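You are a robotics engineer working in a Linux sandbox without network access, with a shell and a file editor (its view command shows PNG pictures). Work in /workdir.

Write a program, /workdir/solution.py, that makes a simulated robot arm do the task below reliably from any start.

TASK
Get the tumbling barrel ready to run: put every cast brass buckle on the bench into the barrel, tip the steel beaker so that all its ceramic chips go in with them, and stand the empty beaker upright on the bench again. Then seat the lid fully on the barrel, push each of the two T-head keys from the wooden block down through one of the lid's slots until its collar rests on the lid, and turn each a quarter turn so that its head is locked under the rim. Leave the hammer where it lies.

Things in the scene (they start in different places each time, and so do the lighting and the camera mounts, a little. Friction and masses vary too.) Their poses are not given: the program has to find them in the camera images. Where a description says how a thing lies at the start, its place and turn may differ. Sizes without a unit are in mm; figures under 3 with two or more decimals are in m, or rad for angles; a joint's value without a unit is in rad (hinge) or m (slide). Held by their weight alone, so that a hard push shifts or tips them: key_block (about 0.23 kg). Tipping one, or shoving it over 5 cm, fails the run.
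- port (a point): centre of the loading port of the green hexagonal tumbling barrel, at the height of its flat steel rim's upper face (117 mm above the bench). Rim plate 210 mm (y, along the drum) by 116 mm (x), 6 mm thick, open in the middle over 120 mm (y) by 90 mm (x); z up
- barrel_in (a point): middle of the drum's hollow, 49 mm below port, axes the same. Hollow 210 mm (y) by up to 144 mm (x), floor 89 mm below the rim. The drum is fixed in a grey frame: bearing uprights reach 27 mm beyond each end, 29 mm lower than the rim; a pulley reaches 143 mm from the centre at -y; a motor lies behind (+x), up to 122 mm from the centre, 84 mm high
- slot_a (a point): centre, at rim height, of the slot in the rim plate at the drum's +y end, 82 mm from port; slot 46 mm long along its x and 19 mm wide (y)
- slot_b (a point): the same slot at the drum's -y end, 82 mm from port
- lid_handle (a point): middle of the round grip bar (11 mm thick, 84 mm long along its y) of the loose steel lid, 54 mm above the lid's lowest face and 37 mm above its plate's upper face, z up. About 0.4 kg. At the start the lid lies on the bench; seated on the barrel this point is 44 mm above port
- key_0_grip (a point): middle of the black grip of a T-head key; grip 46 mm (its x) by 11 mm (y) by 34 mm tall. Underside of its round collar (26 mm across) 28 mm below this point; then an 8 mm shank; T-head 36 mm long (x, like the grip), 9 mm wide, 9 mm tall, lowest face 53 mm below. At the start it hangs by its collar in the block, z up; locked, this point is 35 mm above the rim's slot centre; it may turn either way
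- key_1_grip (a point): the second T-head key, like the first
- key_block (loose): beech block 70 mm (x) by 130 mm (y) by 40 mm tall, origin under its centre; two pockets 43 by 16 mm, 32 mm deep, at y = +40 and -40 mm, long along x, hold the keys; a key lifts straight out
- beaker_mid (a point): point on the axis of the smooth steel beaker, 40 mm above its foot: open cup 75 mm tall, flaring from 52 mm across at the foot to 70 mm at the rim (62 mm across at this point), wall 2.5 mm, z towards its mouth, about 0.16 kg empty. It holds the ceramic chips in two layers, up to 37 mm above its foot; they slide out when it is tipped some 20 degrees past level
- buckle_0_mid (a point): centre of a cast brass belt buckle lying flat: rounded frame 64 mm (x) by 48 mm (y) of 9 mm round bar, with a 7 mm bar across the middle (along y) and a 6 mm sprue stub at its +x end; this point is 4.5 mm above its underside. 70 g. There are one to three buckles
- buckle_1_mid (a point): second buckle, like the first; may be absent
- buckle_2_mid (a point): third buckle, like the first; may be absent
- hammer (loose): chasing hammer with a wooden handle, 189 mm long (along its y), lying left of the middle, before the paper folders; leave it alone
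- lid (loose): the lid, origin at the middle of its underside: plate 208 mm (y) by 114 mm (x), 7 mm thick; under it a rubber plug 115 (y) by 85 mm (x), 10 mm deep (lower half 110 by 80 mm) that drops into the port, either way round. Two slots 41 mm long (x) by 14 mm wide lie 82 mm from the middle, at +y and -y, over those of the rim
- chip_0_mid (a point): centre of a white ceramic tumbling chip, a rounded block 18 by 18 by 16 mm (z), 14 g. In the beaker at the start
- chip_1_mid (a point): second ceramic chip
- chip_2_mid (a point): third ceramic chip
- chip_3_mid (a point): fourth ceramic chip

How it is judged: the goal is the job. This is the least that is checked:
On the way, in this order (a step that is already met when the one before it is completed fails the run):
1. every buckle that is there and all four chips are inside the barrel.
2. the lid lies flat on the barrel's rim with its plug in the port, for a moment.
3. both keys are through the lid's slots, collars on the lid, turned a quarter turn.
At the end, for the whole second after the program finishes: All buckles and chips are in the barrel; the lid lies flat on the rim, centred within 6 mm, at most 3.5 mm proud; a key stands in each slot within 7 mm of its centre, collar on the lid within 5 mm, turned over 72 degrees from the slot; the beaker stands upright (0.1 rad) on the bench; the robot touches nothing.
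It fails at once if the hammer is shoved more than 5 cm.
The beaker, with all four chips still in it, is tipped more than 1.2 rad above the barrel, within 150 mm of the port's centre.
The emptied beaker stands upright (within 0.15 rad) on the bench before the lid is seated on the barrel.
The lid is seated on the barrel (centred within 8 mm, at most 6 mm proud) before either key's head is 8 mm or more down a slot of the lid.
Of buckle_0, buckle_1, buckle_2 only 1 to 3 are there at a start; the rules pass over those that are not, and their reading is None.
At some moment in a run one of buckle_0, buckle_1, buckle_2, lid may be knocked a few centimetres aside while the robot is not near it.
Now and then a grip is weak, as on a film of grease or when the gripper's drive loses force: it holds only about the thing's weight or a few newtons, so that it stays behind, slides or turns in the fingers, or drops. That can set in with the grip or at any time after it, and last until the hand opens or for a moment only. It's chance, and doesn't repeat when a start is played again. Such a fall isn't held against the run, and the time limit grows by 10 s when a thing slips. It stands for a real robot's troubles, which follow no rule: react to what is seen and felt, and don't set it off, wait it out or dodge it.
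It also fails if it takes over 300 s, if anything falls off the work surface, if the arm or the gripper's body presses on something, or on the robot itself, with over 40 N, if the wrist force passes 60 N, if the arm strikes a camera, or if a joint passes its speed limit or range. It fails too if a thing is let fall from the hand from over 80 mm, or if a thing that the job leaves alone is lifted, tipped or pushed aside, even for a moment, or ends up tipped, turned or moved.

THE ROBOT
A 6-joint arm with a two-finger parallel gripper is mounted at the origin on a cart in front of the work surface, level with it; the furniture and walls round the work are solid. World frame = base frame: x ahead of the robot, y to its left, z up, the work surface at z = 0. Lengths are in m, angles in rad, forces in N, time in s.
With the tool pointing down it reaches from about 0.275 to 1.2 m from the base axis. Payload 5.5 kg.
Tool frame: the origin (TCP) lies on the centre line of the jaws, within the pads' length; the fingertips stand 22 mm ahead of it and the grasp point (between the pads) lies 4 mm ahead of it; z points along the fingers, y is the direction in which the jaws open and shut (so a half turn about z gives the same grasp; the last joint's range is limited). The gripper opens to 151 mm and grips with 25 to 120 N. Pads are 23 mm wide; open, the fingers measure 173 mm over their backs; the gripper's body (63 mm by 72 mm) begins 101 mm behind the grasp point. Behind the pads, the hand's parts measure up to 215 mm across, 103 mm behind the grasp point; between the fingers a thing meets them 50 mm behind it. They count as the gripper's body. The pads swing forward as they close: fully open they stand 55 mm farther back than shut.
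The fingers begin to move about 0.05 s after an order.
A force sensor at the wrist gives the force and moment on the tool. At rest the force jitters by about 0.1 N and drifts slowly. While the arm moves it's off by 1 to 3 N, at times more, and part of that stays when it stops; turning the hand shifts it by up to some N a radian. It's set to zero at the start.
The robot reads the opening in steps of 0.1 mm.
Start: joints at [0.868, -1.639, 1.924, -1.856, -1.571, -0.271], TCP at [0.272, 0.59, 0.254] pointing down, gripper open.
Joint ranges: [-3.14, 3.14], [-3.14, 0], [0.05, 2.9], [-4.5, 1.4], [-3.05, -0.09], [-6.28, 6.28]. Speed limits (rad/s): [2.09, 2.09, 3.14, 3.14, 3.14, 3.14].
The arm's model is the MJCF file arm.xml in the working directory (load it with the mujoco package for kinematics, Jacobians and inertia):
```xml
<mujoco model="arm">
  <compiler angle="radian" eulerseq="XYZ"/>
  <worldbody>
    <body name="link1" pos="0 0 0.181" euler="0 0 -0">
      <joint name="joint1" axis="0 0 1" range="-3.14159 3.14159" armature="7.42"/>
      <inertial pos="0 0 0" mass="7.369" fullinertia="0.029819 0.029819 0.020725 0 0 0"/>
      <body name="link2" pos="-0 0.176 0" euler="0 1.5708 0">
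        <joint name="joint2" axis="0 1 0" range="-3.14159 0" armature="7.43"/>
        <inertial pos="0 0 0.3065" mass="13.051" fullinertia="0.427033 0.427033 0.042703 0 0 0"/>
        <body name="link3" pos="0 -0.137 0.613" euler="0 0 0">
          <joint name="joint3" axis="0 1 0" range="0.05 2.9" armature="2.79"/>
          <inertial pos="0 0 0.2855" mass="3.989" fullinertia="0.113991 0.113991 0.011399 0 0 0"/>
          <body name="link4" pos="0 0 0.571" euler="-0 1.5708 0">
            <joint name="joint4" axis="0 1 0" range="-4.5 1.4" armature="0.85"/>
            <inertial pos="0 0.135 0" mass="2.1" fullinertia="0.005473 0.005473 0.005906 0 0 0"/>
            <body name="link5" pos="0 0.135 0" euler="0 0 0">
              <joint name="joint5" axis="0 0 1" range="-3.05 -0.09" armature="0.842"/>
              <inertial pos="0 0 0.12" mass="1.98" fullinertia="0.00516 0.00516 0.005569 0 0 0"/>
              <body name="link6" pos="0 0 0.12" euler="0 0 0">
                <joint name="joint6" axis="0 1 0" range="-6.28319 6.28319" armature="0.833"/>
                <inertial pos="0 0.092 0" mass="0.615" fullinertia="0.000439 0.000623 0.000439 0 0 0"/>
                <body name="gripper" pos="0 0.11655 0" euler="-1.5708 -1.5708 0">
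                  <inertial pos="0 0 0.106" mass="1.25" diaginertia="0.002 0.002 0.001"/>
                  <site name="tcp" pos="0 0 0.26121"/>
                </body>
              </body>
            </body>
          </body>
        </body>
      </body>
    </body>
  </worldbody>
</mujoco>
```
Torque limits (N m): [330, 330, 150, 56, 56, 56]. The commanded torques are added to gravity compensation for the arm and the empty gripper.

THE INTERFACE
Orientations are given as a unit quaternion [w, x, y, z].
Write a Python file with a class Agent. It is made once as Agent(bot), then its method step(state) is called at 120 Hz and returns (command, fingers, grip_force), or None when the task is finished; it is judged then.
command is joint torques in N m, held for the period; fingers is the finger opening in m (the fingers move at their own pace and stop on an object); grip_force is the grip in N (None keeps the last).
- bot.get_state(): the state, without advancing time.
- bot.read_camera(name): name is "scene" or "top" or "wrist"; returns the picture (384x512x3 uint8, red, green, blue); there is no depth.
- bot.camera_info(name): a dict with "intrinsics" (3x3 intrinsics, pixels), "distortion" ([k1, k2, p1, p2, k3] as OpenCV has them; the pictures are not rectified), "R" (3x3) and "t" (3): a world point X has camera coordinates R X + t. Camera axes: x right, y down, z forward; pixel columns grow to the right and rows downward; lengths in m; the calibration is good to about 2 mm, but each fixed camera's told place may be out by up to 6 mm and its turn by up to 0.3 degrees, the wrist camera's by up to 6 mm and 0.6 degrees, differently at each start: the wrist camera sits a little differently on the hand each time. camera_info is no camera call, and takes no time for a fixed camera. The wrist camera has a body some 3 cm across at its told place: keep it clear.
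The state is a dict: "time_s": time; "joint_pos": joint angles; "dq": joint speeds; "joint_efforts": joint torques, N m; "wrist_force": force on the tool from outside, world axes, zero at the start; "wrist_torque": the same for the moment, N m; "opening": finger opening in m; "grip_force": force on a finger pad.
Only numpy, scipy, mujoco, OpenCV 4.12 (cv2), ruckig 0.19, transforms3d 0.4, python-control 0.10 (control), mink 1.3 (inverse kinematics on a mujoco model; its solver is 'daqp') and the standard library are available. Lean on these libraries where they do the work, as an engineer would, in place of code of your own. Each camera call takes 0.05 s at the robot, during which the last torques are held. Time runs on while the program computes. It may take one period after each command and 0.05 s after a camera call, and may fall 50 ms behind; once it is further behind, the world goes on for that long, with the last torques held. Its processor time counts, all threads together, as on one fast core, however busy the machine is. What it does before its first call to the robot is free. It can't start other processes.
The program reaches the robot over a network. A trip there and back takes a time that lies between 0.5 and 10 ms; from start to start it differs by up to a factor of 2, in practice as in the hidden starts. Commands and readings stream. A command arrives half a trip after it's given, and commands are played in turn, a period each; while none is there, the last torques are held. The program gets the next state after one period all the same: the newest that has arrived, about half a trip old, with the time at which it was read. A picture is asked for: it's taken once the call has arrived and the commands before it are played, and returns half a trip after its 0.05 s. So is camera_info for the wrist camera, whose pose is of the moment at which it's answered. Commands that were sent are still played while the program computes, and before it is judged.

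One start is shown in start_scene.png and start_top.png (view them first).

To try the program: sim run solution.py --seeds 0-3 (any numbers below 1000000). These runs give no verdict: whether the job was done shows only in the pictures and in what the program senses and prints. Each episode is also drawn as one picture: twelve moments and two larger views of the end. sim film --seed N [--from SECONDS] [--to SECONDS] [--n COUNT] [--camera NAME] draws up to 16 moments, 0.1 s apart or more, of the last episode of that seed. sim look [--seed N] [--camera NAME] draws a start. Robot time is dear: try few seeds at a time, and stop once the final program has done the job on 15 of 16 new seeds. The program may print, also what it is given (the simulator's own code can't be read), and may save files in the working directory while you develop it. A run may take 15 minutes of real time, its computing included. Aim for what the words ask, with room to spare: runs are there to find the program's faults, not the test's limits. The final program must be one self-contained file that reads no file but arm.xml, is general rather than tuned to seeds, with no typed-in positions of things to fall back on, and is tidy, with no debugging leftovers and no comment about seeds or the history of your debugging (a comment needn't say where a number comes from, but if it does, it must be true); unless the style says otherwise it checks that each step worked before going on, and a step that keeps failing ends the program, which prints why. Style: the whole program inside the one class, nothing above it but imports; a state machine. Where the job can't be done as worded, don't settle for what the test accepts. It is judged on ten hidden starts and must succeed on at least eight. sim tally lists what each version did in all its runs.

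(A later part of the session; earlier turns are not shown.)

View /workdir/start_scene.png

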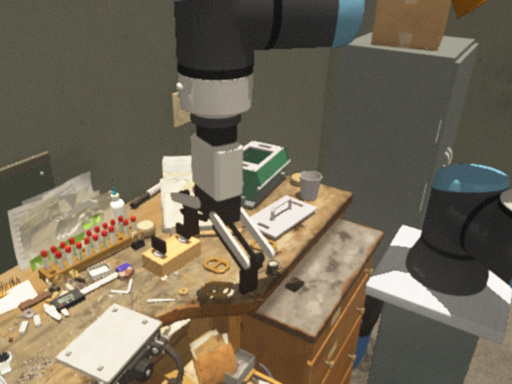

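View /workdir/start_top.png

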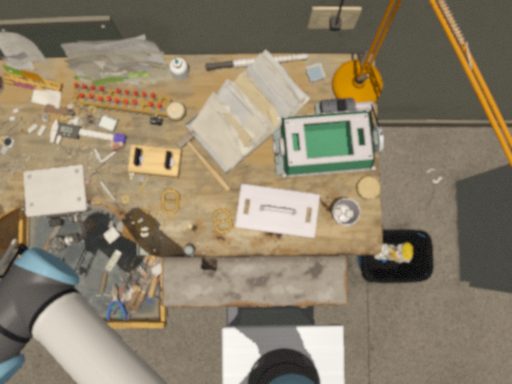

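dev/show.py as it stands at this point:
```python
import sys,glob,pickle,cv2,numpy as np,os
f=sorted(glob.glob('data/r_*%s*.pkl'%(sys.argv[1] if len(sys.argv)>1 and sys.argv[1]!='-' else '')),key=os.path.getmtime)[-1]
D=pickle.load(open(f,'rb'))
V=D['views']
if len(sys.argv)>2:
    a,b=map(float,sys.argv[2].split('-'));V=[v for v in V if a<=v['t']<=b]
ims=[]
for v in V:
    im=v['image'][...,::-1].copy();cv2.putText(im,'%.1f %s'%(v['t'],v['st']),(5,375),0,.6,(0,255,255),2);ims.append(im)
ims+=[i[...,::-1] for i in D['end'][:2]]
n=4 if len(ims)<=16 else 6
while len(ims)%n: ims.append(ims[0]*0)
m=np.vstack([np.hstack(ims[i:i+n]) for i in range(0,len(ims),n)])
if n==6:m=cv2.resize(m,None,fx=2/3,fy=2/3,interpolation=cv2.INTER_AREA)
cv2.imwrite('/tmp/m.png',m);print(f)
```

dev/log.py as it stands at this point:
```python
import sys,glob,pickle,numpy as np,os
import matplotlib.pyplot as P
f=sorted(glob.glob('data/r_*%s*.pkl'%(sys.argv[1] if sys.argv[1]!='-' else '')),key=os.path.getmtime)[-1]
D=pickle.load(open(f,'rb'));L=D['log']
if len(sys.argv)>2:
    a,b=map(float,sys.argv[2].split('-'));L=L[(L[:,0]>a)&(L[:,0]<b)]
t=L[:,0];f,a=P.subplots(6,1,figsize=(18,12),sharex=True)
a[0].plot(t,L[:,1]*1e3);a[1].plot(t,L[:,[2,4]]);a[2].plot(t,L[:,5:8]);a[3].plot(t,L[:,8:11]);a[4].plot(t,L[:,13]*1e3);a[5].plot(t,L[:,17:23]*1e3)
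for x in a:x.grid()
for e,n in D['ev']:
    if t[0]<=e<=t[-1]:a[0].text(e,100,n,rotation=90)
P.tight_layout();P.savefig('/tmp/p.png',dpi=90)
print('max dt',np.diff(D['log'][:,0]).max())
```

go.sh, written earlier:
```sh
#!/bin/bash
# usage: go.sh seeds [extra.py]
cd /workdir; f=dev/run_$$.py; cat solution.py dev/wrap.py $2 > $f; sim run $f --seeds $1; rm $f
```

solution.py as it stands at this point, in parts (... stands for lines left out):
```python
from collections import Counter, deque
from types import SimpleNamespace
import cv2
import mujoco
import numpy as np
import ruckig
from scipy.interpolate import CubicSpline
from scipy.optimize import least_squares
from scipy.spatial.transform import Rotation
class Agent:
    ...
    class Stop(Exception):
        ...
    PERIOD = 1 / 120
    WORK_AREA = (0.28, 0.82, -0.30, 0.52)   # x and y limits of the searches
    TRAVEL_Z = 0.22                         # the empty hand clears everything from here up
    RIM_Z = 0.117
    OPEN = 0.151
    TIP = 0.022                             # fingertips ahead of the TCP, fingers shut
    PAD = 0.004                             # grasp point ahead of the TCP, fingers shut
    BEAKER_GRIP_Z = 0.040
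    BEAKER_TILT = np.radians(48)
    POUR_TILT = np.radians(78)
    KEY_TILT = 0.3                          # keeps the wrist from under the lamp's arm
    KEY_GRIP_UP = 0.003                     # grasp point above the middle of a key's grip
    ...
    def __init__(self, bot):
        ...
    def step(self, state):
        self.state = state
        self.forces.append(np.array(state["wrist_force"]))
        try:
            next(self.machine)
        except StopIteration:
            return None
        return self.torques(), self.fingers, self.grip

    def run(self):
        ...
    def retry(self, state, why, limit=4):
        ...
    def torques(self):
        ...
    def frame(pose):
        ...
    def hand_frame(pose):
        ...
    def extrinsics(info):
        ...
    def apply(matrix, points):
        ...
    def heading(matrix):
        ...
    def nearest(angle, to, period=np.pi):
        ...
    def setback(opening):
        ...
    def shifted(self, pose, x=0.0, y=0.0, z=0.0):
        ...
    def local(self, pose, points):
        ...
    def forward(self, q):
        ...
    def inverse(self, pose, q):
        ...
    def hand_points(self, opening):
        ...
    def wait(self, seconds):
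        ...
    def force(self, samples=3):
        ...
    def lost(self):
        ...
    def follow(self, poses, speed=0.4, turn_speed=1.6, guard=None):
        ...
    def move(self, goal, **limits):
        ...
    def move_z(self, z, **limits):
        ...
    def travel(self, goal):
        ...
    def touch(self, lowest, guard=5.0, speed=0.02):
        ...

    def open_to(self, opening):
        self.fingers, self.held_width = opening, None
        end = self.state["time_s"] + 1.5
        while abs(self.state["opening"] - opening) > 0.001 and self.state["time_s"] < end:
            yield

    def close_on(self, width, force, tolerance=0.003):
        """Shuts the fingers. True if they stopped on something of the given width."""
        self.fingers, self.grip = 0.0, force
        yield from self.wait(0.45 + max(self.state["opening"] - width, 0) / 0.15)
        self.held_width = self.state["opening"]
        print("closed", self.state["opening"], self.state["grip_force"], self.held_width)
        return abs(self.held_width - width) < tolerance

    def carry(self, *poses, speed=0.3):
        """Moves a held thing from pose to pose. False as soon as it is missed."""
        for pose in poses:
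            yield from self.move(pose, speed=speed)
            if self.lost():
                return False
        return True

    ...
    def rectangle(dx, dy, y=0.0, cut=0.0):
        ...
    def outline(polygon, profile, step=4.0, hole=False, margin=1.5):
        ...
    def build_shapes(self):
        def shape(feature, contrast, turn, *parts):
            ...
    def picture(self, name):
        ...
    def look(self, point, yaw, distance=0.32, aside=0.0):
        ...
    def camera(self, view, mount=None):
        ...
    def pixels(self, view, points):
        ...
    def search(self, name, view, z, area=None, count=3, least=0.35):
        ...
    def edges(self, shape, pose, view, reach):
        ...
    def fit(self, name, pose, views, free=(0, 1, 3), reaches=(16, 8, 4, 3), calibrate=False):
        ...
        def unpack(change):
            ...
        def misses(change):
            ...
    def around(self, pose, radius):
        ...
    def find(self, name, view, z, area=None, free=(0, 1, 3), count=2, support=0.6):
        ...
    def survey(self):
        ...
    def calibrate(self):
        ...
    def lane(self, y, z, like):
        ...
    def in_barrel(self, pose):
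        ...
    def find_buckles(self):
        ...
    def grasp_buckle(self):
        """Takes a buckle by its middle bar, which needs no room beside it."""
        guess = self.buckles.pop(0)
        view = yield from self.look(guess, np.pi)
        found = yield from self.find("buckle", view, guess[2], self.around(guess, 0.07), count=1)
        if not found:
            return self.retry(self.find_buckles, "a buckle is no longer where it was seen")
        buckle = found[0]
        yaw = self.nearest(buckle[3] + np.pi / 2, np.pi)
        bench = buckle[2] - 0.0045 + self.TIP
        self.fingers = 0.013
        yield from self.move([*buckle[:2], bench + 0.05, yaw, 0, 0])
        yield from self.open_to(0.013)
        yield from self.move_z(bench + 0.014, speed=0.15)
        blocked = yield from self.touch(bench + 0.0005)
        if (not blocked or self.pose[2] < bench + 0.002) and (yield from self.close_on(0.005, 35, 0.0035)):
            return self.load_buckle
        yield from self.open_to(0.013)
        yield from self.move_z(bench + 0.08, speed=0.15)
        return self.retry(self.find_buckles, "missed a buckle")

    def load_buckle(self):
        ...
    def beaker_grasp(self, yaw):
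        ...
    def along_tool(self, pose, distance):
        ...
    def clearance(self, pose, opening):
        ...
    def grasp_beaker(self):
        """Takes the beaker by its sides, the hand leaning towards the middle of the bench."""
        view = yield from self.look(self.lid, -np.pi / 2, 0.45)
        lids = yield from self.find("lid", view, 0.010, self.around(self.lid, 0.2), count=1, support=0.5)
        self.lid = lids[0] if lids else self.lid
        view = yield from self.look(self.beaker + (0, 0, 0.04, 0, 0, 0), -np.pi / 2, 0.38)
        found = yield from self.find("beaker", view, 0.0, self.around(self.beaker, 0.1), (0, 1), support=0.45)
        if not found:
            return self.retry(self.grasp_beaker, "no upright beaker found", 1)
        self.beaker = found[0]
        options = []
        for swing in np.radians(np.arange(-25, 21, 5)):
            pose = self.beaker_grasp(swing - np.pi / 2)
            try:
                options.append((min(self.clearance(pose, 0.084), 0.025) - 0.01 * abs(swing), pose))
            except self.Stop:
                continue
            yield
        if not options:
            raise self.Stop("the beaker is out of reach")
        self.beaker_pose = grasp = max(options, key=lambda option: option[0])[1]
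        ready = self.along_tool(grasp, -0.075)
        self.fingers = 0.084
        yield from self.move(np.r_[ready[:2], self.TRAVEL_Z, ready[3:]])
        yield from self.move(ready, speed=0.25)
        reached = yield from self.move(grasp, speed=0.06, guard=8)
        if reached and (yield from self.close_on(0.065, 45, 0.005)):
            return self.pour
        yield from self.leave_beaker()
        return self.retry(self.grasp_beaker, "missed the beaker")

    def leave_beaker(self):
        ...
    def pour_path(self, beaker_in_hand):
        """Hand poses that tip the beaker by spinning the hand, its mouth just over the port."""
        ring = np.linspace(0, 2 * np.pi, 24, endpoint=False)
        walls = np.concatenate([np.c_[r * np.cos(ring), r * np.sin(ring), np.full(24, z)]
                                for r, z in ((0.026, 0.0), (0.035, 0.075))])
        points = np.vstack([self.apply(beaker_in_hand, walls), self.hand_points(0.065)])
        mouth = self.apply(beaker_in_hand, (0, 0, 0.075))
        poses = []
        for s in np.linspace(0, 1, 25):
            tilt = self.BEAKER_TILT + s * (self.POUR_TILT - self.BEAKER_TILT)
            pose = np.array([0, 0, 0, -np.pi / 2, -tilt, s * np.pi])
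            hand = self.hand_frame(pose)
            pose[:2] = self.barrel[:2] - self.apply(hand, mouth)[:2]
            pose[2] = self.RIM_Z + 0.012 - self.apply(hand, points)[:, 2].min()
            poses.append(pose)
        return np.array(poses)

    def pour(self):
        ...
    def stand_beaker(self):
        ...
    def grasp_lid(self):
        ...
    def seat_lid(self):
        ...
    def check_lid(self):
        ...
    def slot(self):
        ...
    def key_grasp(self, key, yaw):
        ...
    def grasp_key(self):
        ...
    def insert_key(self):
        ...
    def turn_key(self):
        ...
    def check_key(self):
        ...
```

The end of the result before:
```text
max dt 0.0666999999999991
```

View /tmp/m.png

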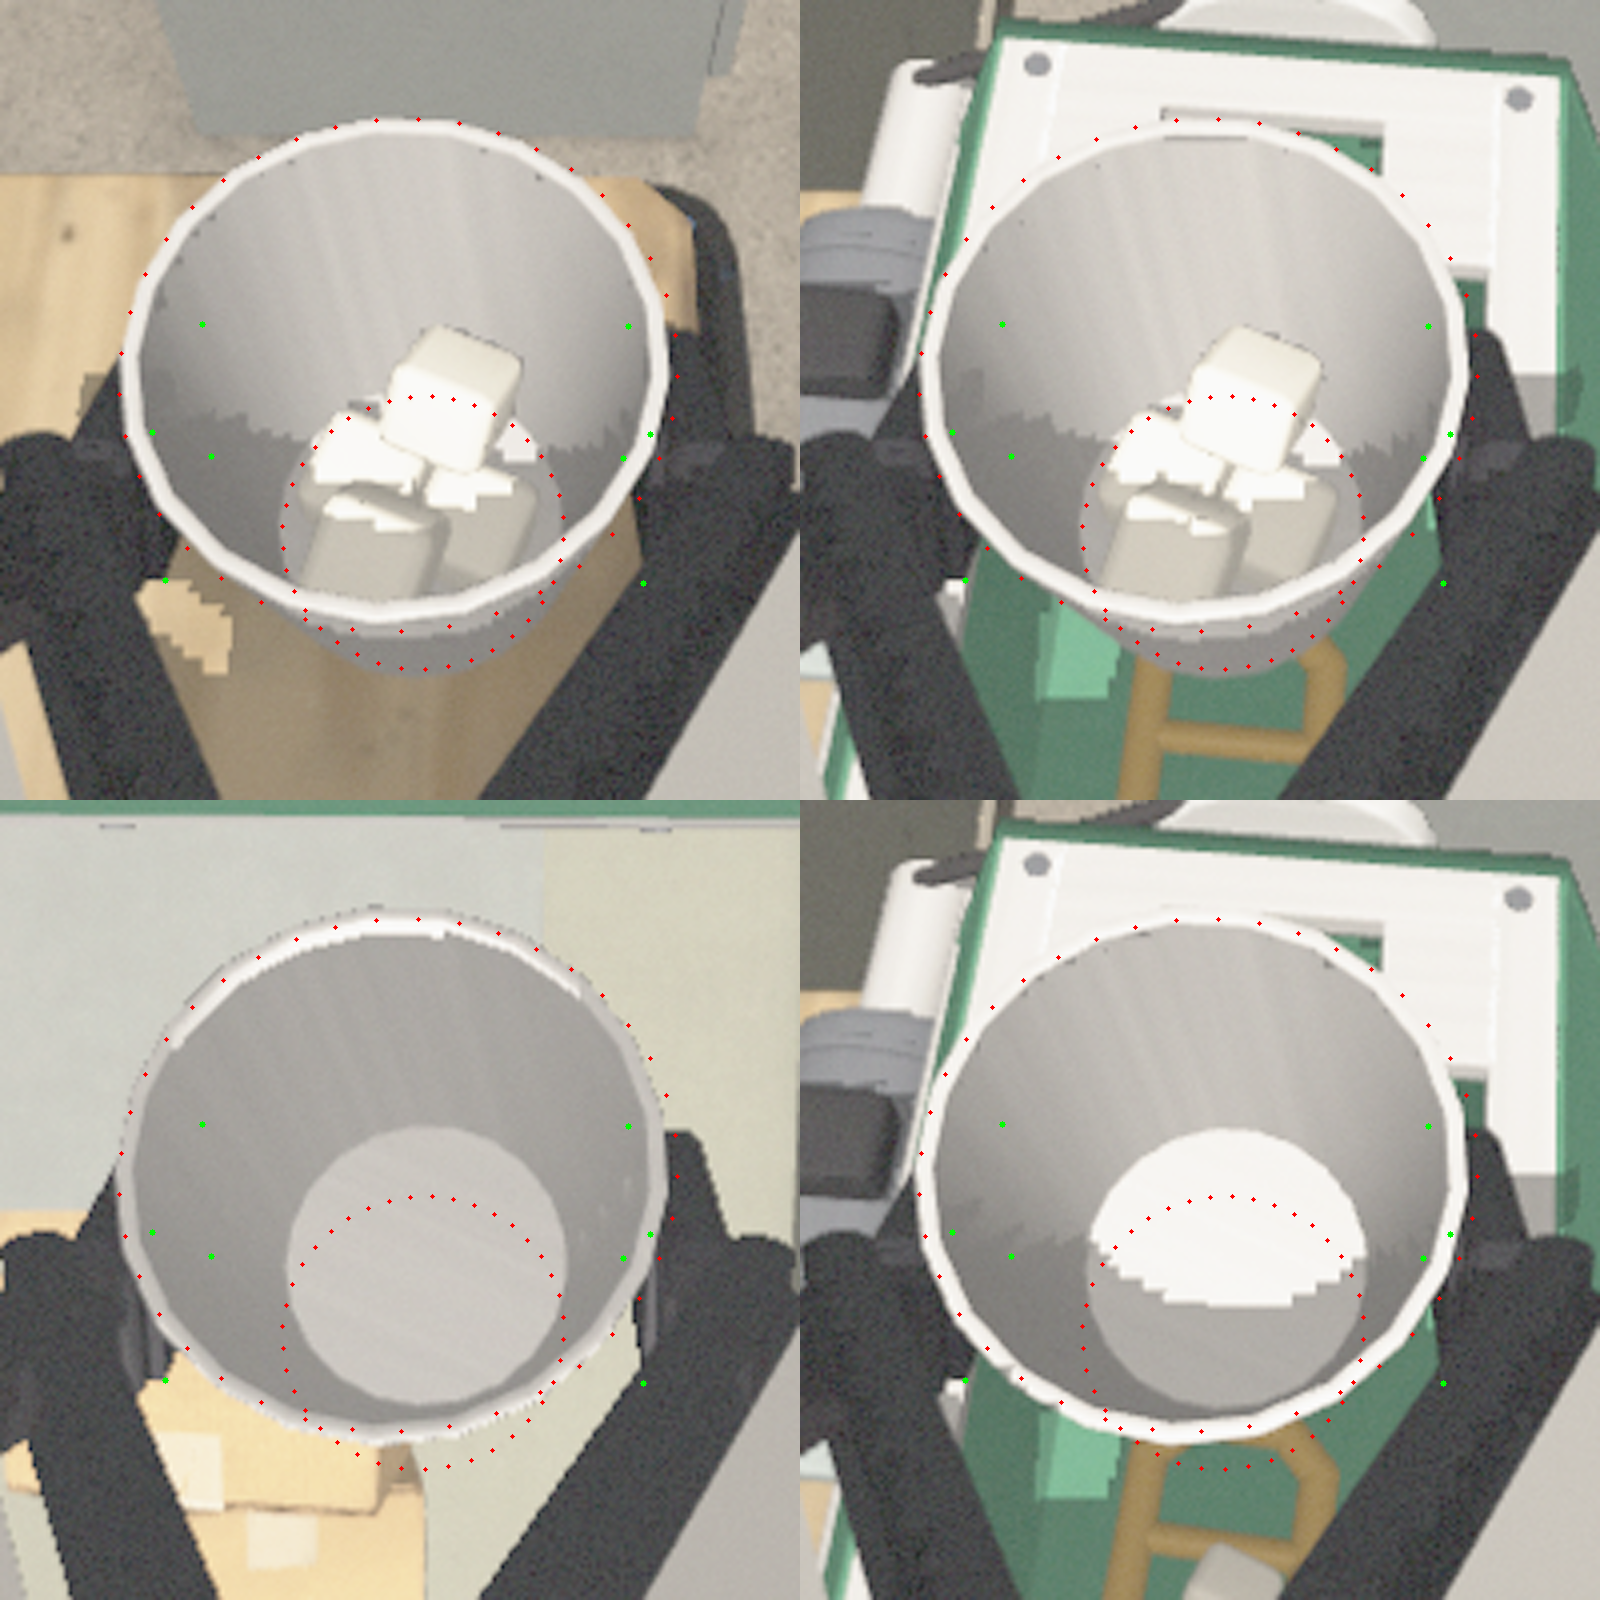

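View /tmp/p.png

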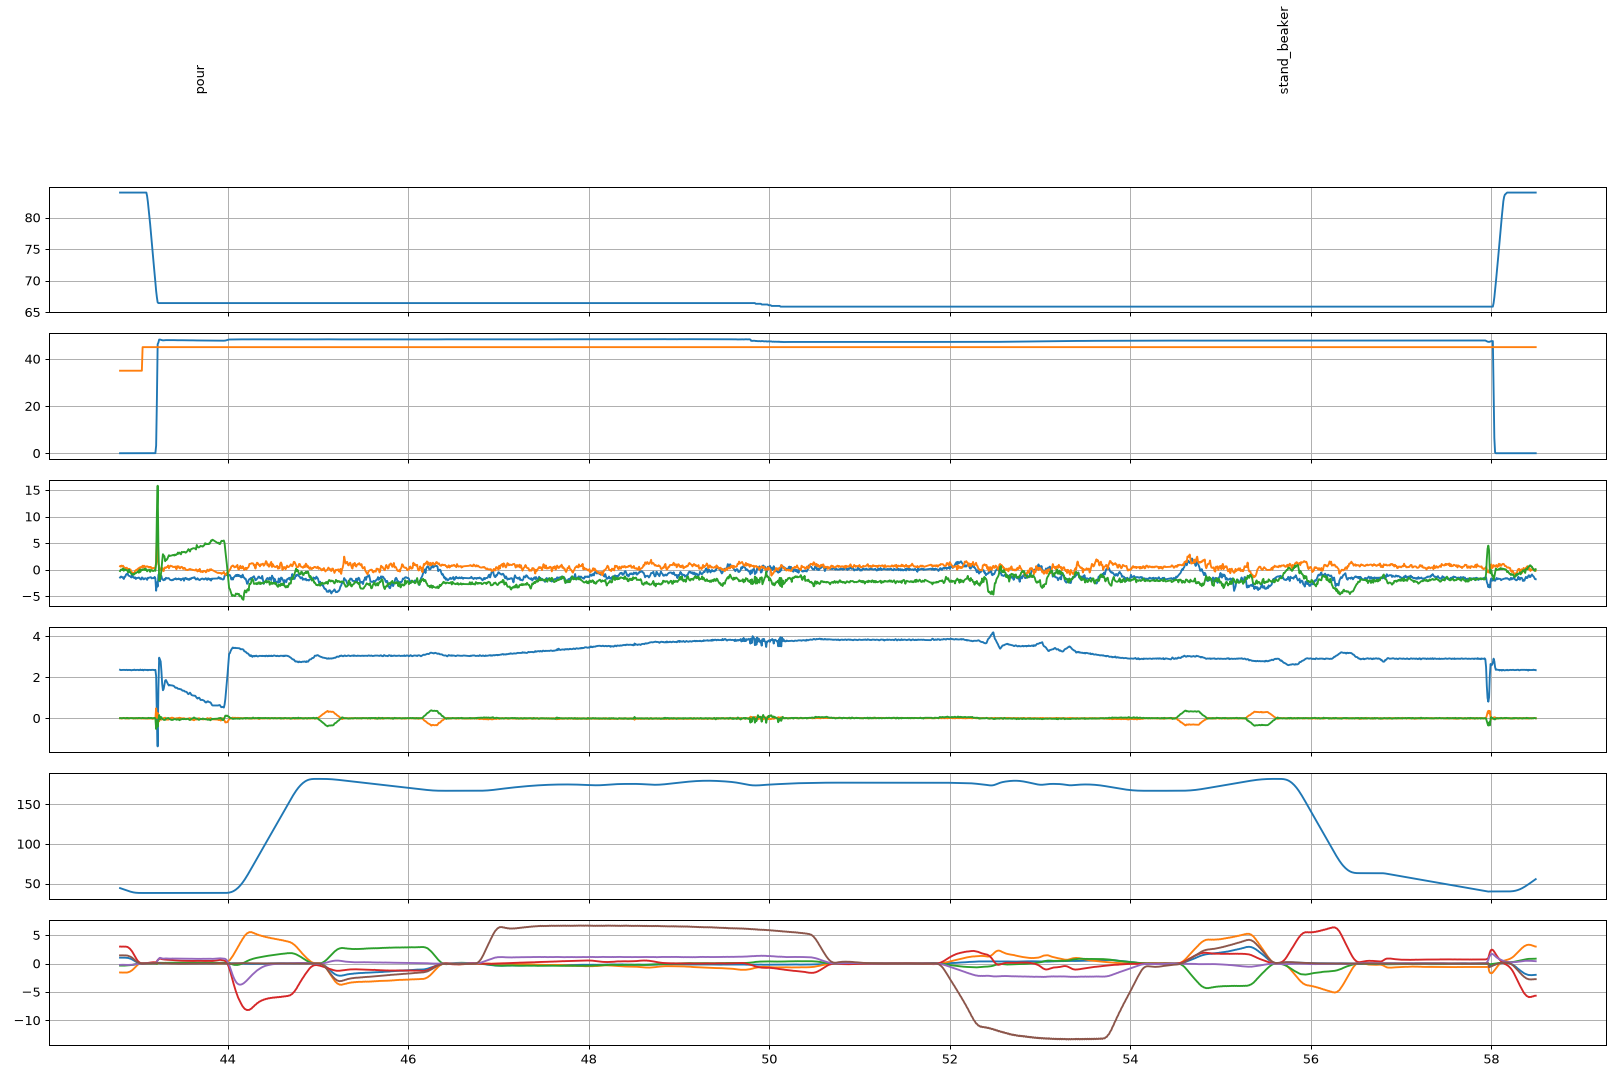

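```bash
cd /workdir; python - <<'E'
s=open('solution.py').read()
def R(a,b):
    global s
    assert s.count(a)==1,a
    s=s.replace(a,b)
a=s.index("    def close_on(");b=s.index("    def carry(")
s=s[:a]+'''    def close_on(self, width, force, give=0.0065):
        """Shuts the fingers gently, the hand rising as the pads swing forward against the thing.
        True if they stopped on something of the given width, less what the pads may give."""
        self.grip, rest = force, self.force()[2]
        while self.fingers > width - 0.016:
            self.fingers -= self.PERIOD * (0.12 if self.fingers > width + 0.004 else 0.03)
            self.pose[2] += 0.0015 * self.PERIOD * max(self.force()[2] - rest - 1.0, 0.0)
            self.q = self.inverse(self.pose, self.q)
            yield
        self.fingers = 0.0
        yield from self.wait(0.15)
        self.held_width = self.state["opening"]
        print("closed", self.state["opening"], self.state["grip_force"])
        return max(width - give, 0.001) < self.held_width < width + 0.002

'''+s[b:]
R("return self.torques(), self.fingers, self.grip","return self.torques(), max(self.fingers, 0.0), self.grip")
R("close_on(0.005, 35, 0.0035)","close_on(0.007, 35)")
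R("close_on(0.065, 45, 0.005)","close_on(0.069, 70, 0.009)")
R("""        return np.array(poses)
""","""        poses = np.array(poses)
        poses[:, 2] = poses[:, 2].max() - 0.003
        return poses
""")
open('solution.py','w').write(s)
E
time dev/go.sh 3; python dev/show.py - 50-300; python dev/log.py - 33-300
```

View /tmp/m.png

View /tmp/p.png

```text
seed 3: ran (132.23 s)
  peaks (forces smoothed over 0.04 s; joint_speed as a share of its limit): {'wrist_N': 9.04, 'joint_speed': 0.62}
  printed:
       13.8 fit barrel [ 0.619  -0.1046  0.117  -0.0129  0.      0.    ] 0.82
       14.0 fit barrel [ 0.6199 -0.1065  0.117  -0.0146  0.      0.    ] 0.98
       15.8 fit buckle [0.4877 0.2685 0.0045 1.3099 0.     0.    ] 0.99
       17.8 fit buckle [0.4714 0.3631 0.0045 0.0791 0.     0.    ] 0.99
       17.9 fit buckle [0.4873 0.2685 0.0045 1.3054 0.     0.    ] 0.99
       19.9 fit buckle [0.4883 0.2682 0.0045 1.3098 0.     0.    ] 1.00
    closed 0.002712 34.37414791435003
       32.2 fit buckle [0.4721 0.3628 0.0045 0.0795 0.     0.    ] 1.00
    closed 0.002712 34.385103061795235
       44.6 fit buckle [ 0.6306 -0.089   0.0045 -1.5399  0.      0.    ] 0.62
       44.7 fit buckle [ 0.6289 -0.1372  0.0045  1.4598  0.      0.    ] 0.63
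       51.9 fit lid [ 0.4111  0.0849  0.01   -0.0783  0.      0.    ] 1.00
       53.2 fit beaker [ 0.4002 -0.1852  0.      0.      0.      0.    ] 1.00
    closed 0.06576599999999999 73.96877397682339
       75.4 fit beaker [ 0.4008 -0.1899  0.      0.      0.      0.    ] 1.00
       81.4 fit lid [ 0.4108  0.0854  0.01   -0.0781  0.      0.    ] 1.00
    closed 0.006102 71.23062014579773
    lid contact 0.0008051332850739501
       93.8 fit lid_slots [ 0.6201 -0.1068  0.1152 -0.0153  0.      0.    ] 0.76
    lid [ 0.0002 -0.0003 -0.0018] -0.0007244228243700798 0.76
       97.5 fit key [0.5898 0.3004 0.068  0.031  0.     0.    ] 0.95
    closed 0.00904 49.55849289894104
    key contact 0.00026692249064796947
       112.5 fit key [ 0.6277 -0.1833  0.152  -1.5485  0.      0.    ] 0.35
    key []
       115.9 fit key [0.5862 0.3803 0.068  0.031  0.     0.    ] 0.97
    closed 0.00904 49.56197440624237
    key contact 0.0002789097252056949
       130.7 fit key [ 0.6213 -0.0248  0.152   1.5585  0.      0.    ] 1.00
    key [array([-0.    , -0.    ,  0.    ,  1.5738,  0.    ,  0.    ])]
    DONE
    id 084150_8329 survey@0 calibrate@4 find_buckles@14 grasp_buckle@18 load_buckle@23 grasp_buckle@29 load_buckle@36 find_buckles@42 grasp_beaker@47 pour@58 stand_beaker@70 grasp_lid@77 seat_lid@85 check_lid@91 grasp_key@94 insert_key@100 turn_key@107 check_key@110 grasp_key@112 insert_key@118 turn_key@125 check_key@128
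seed 3 drawn, picture: /workdir/pics/film_8_3.png
1 run
data/r_084150_8329.pkl
max dt 0.06670000000000087

real	3m25.804s
user	0m0.031s
sys	0m0.007s
```

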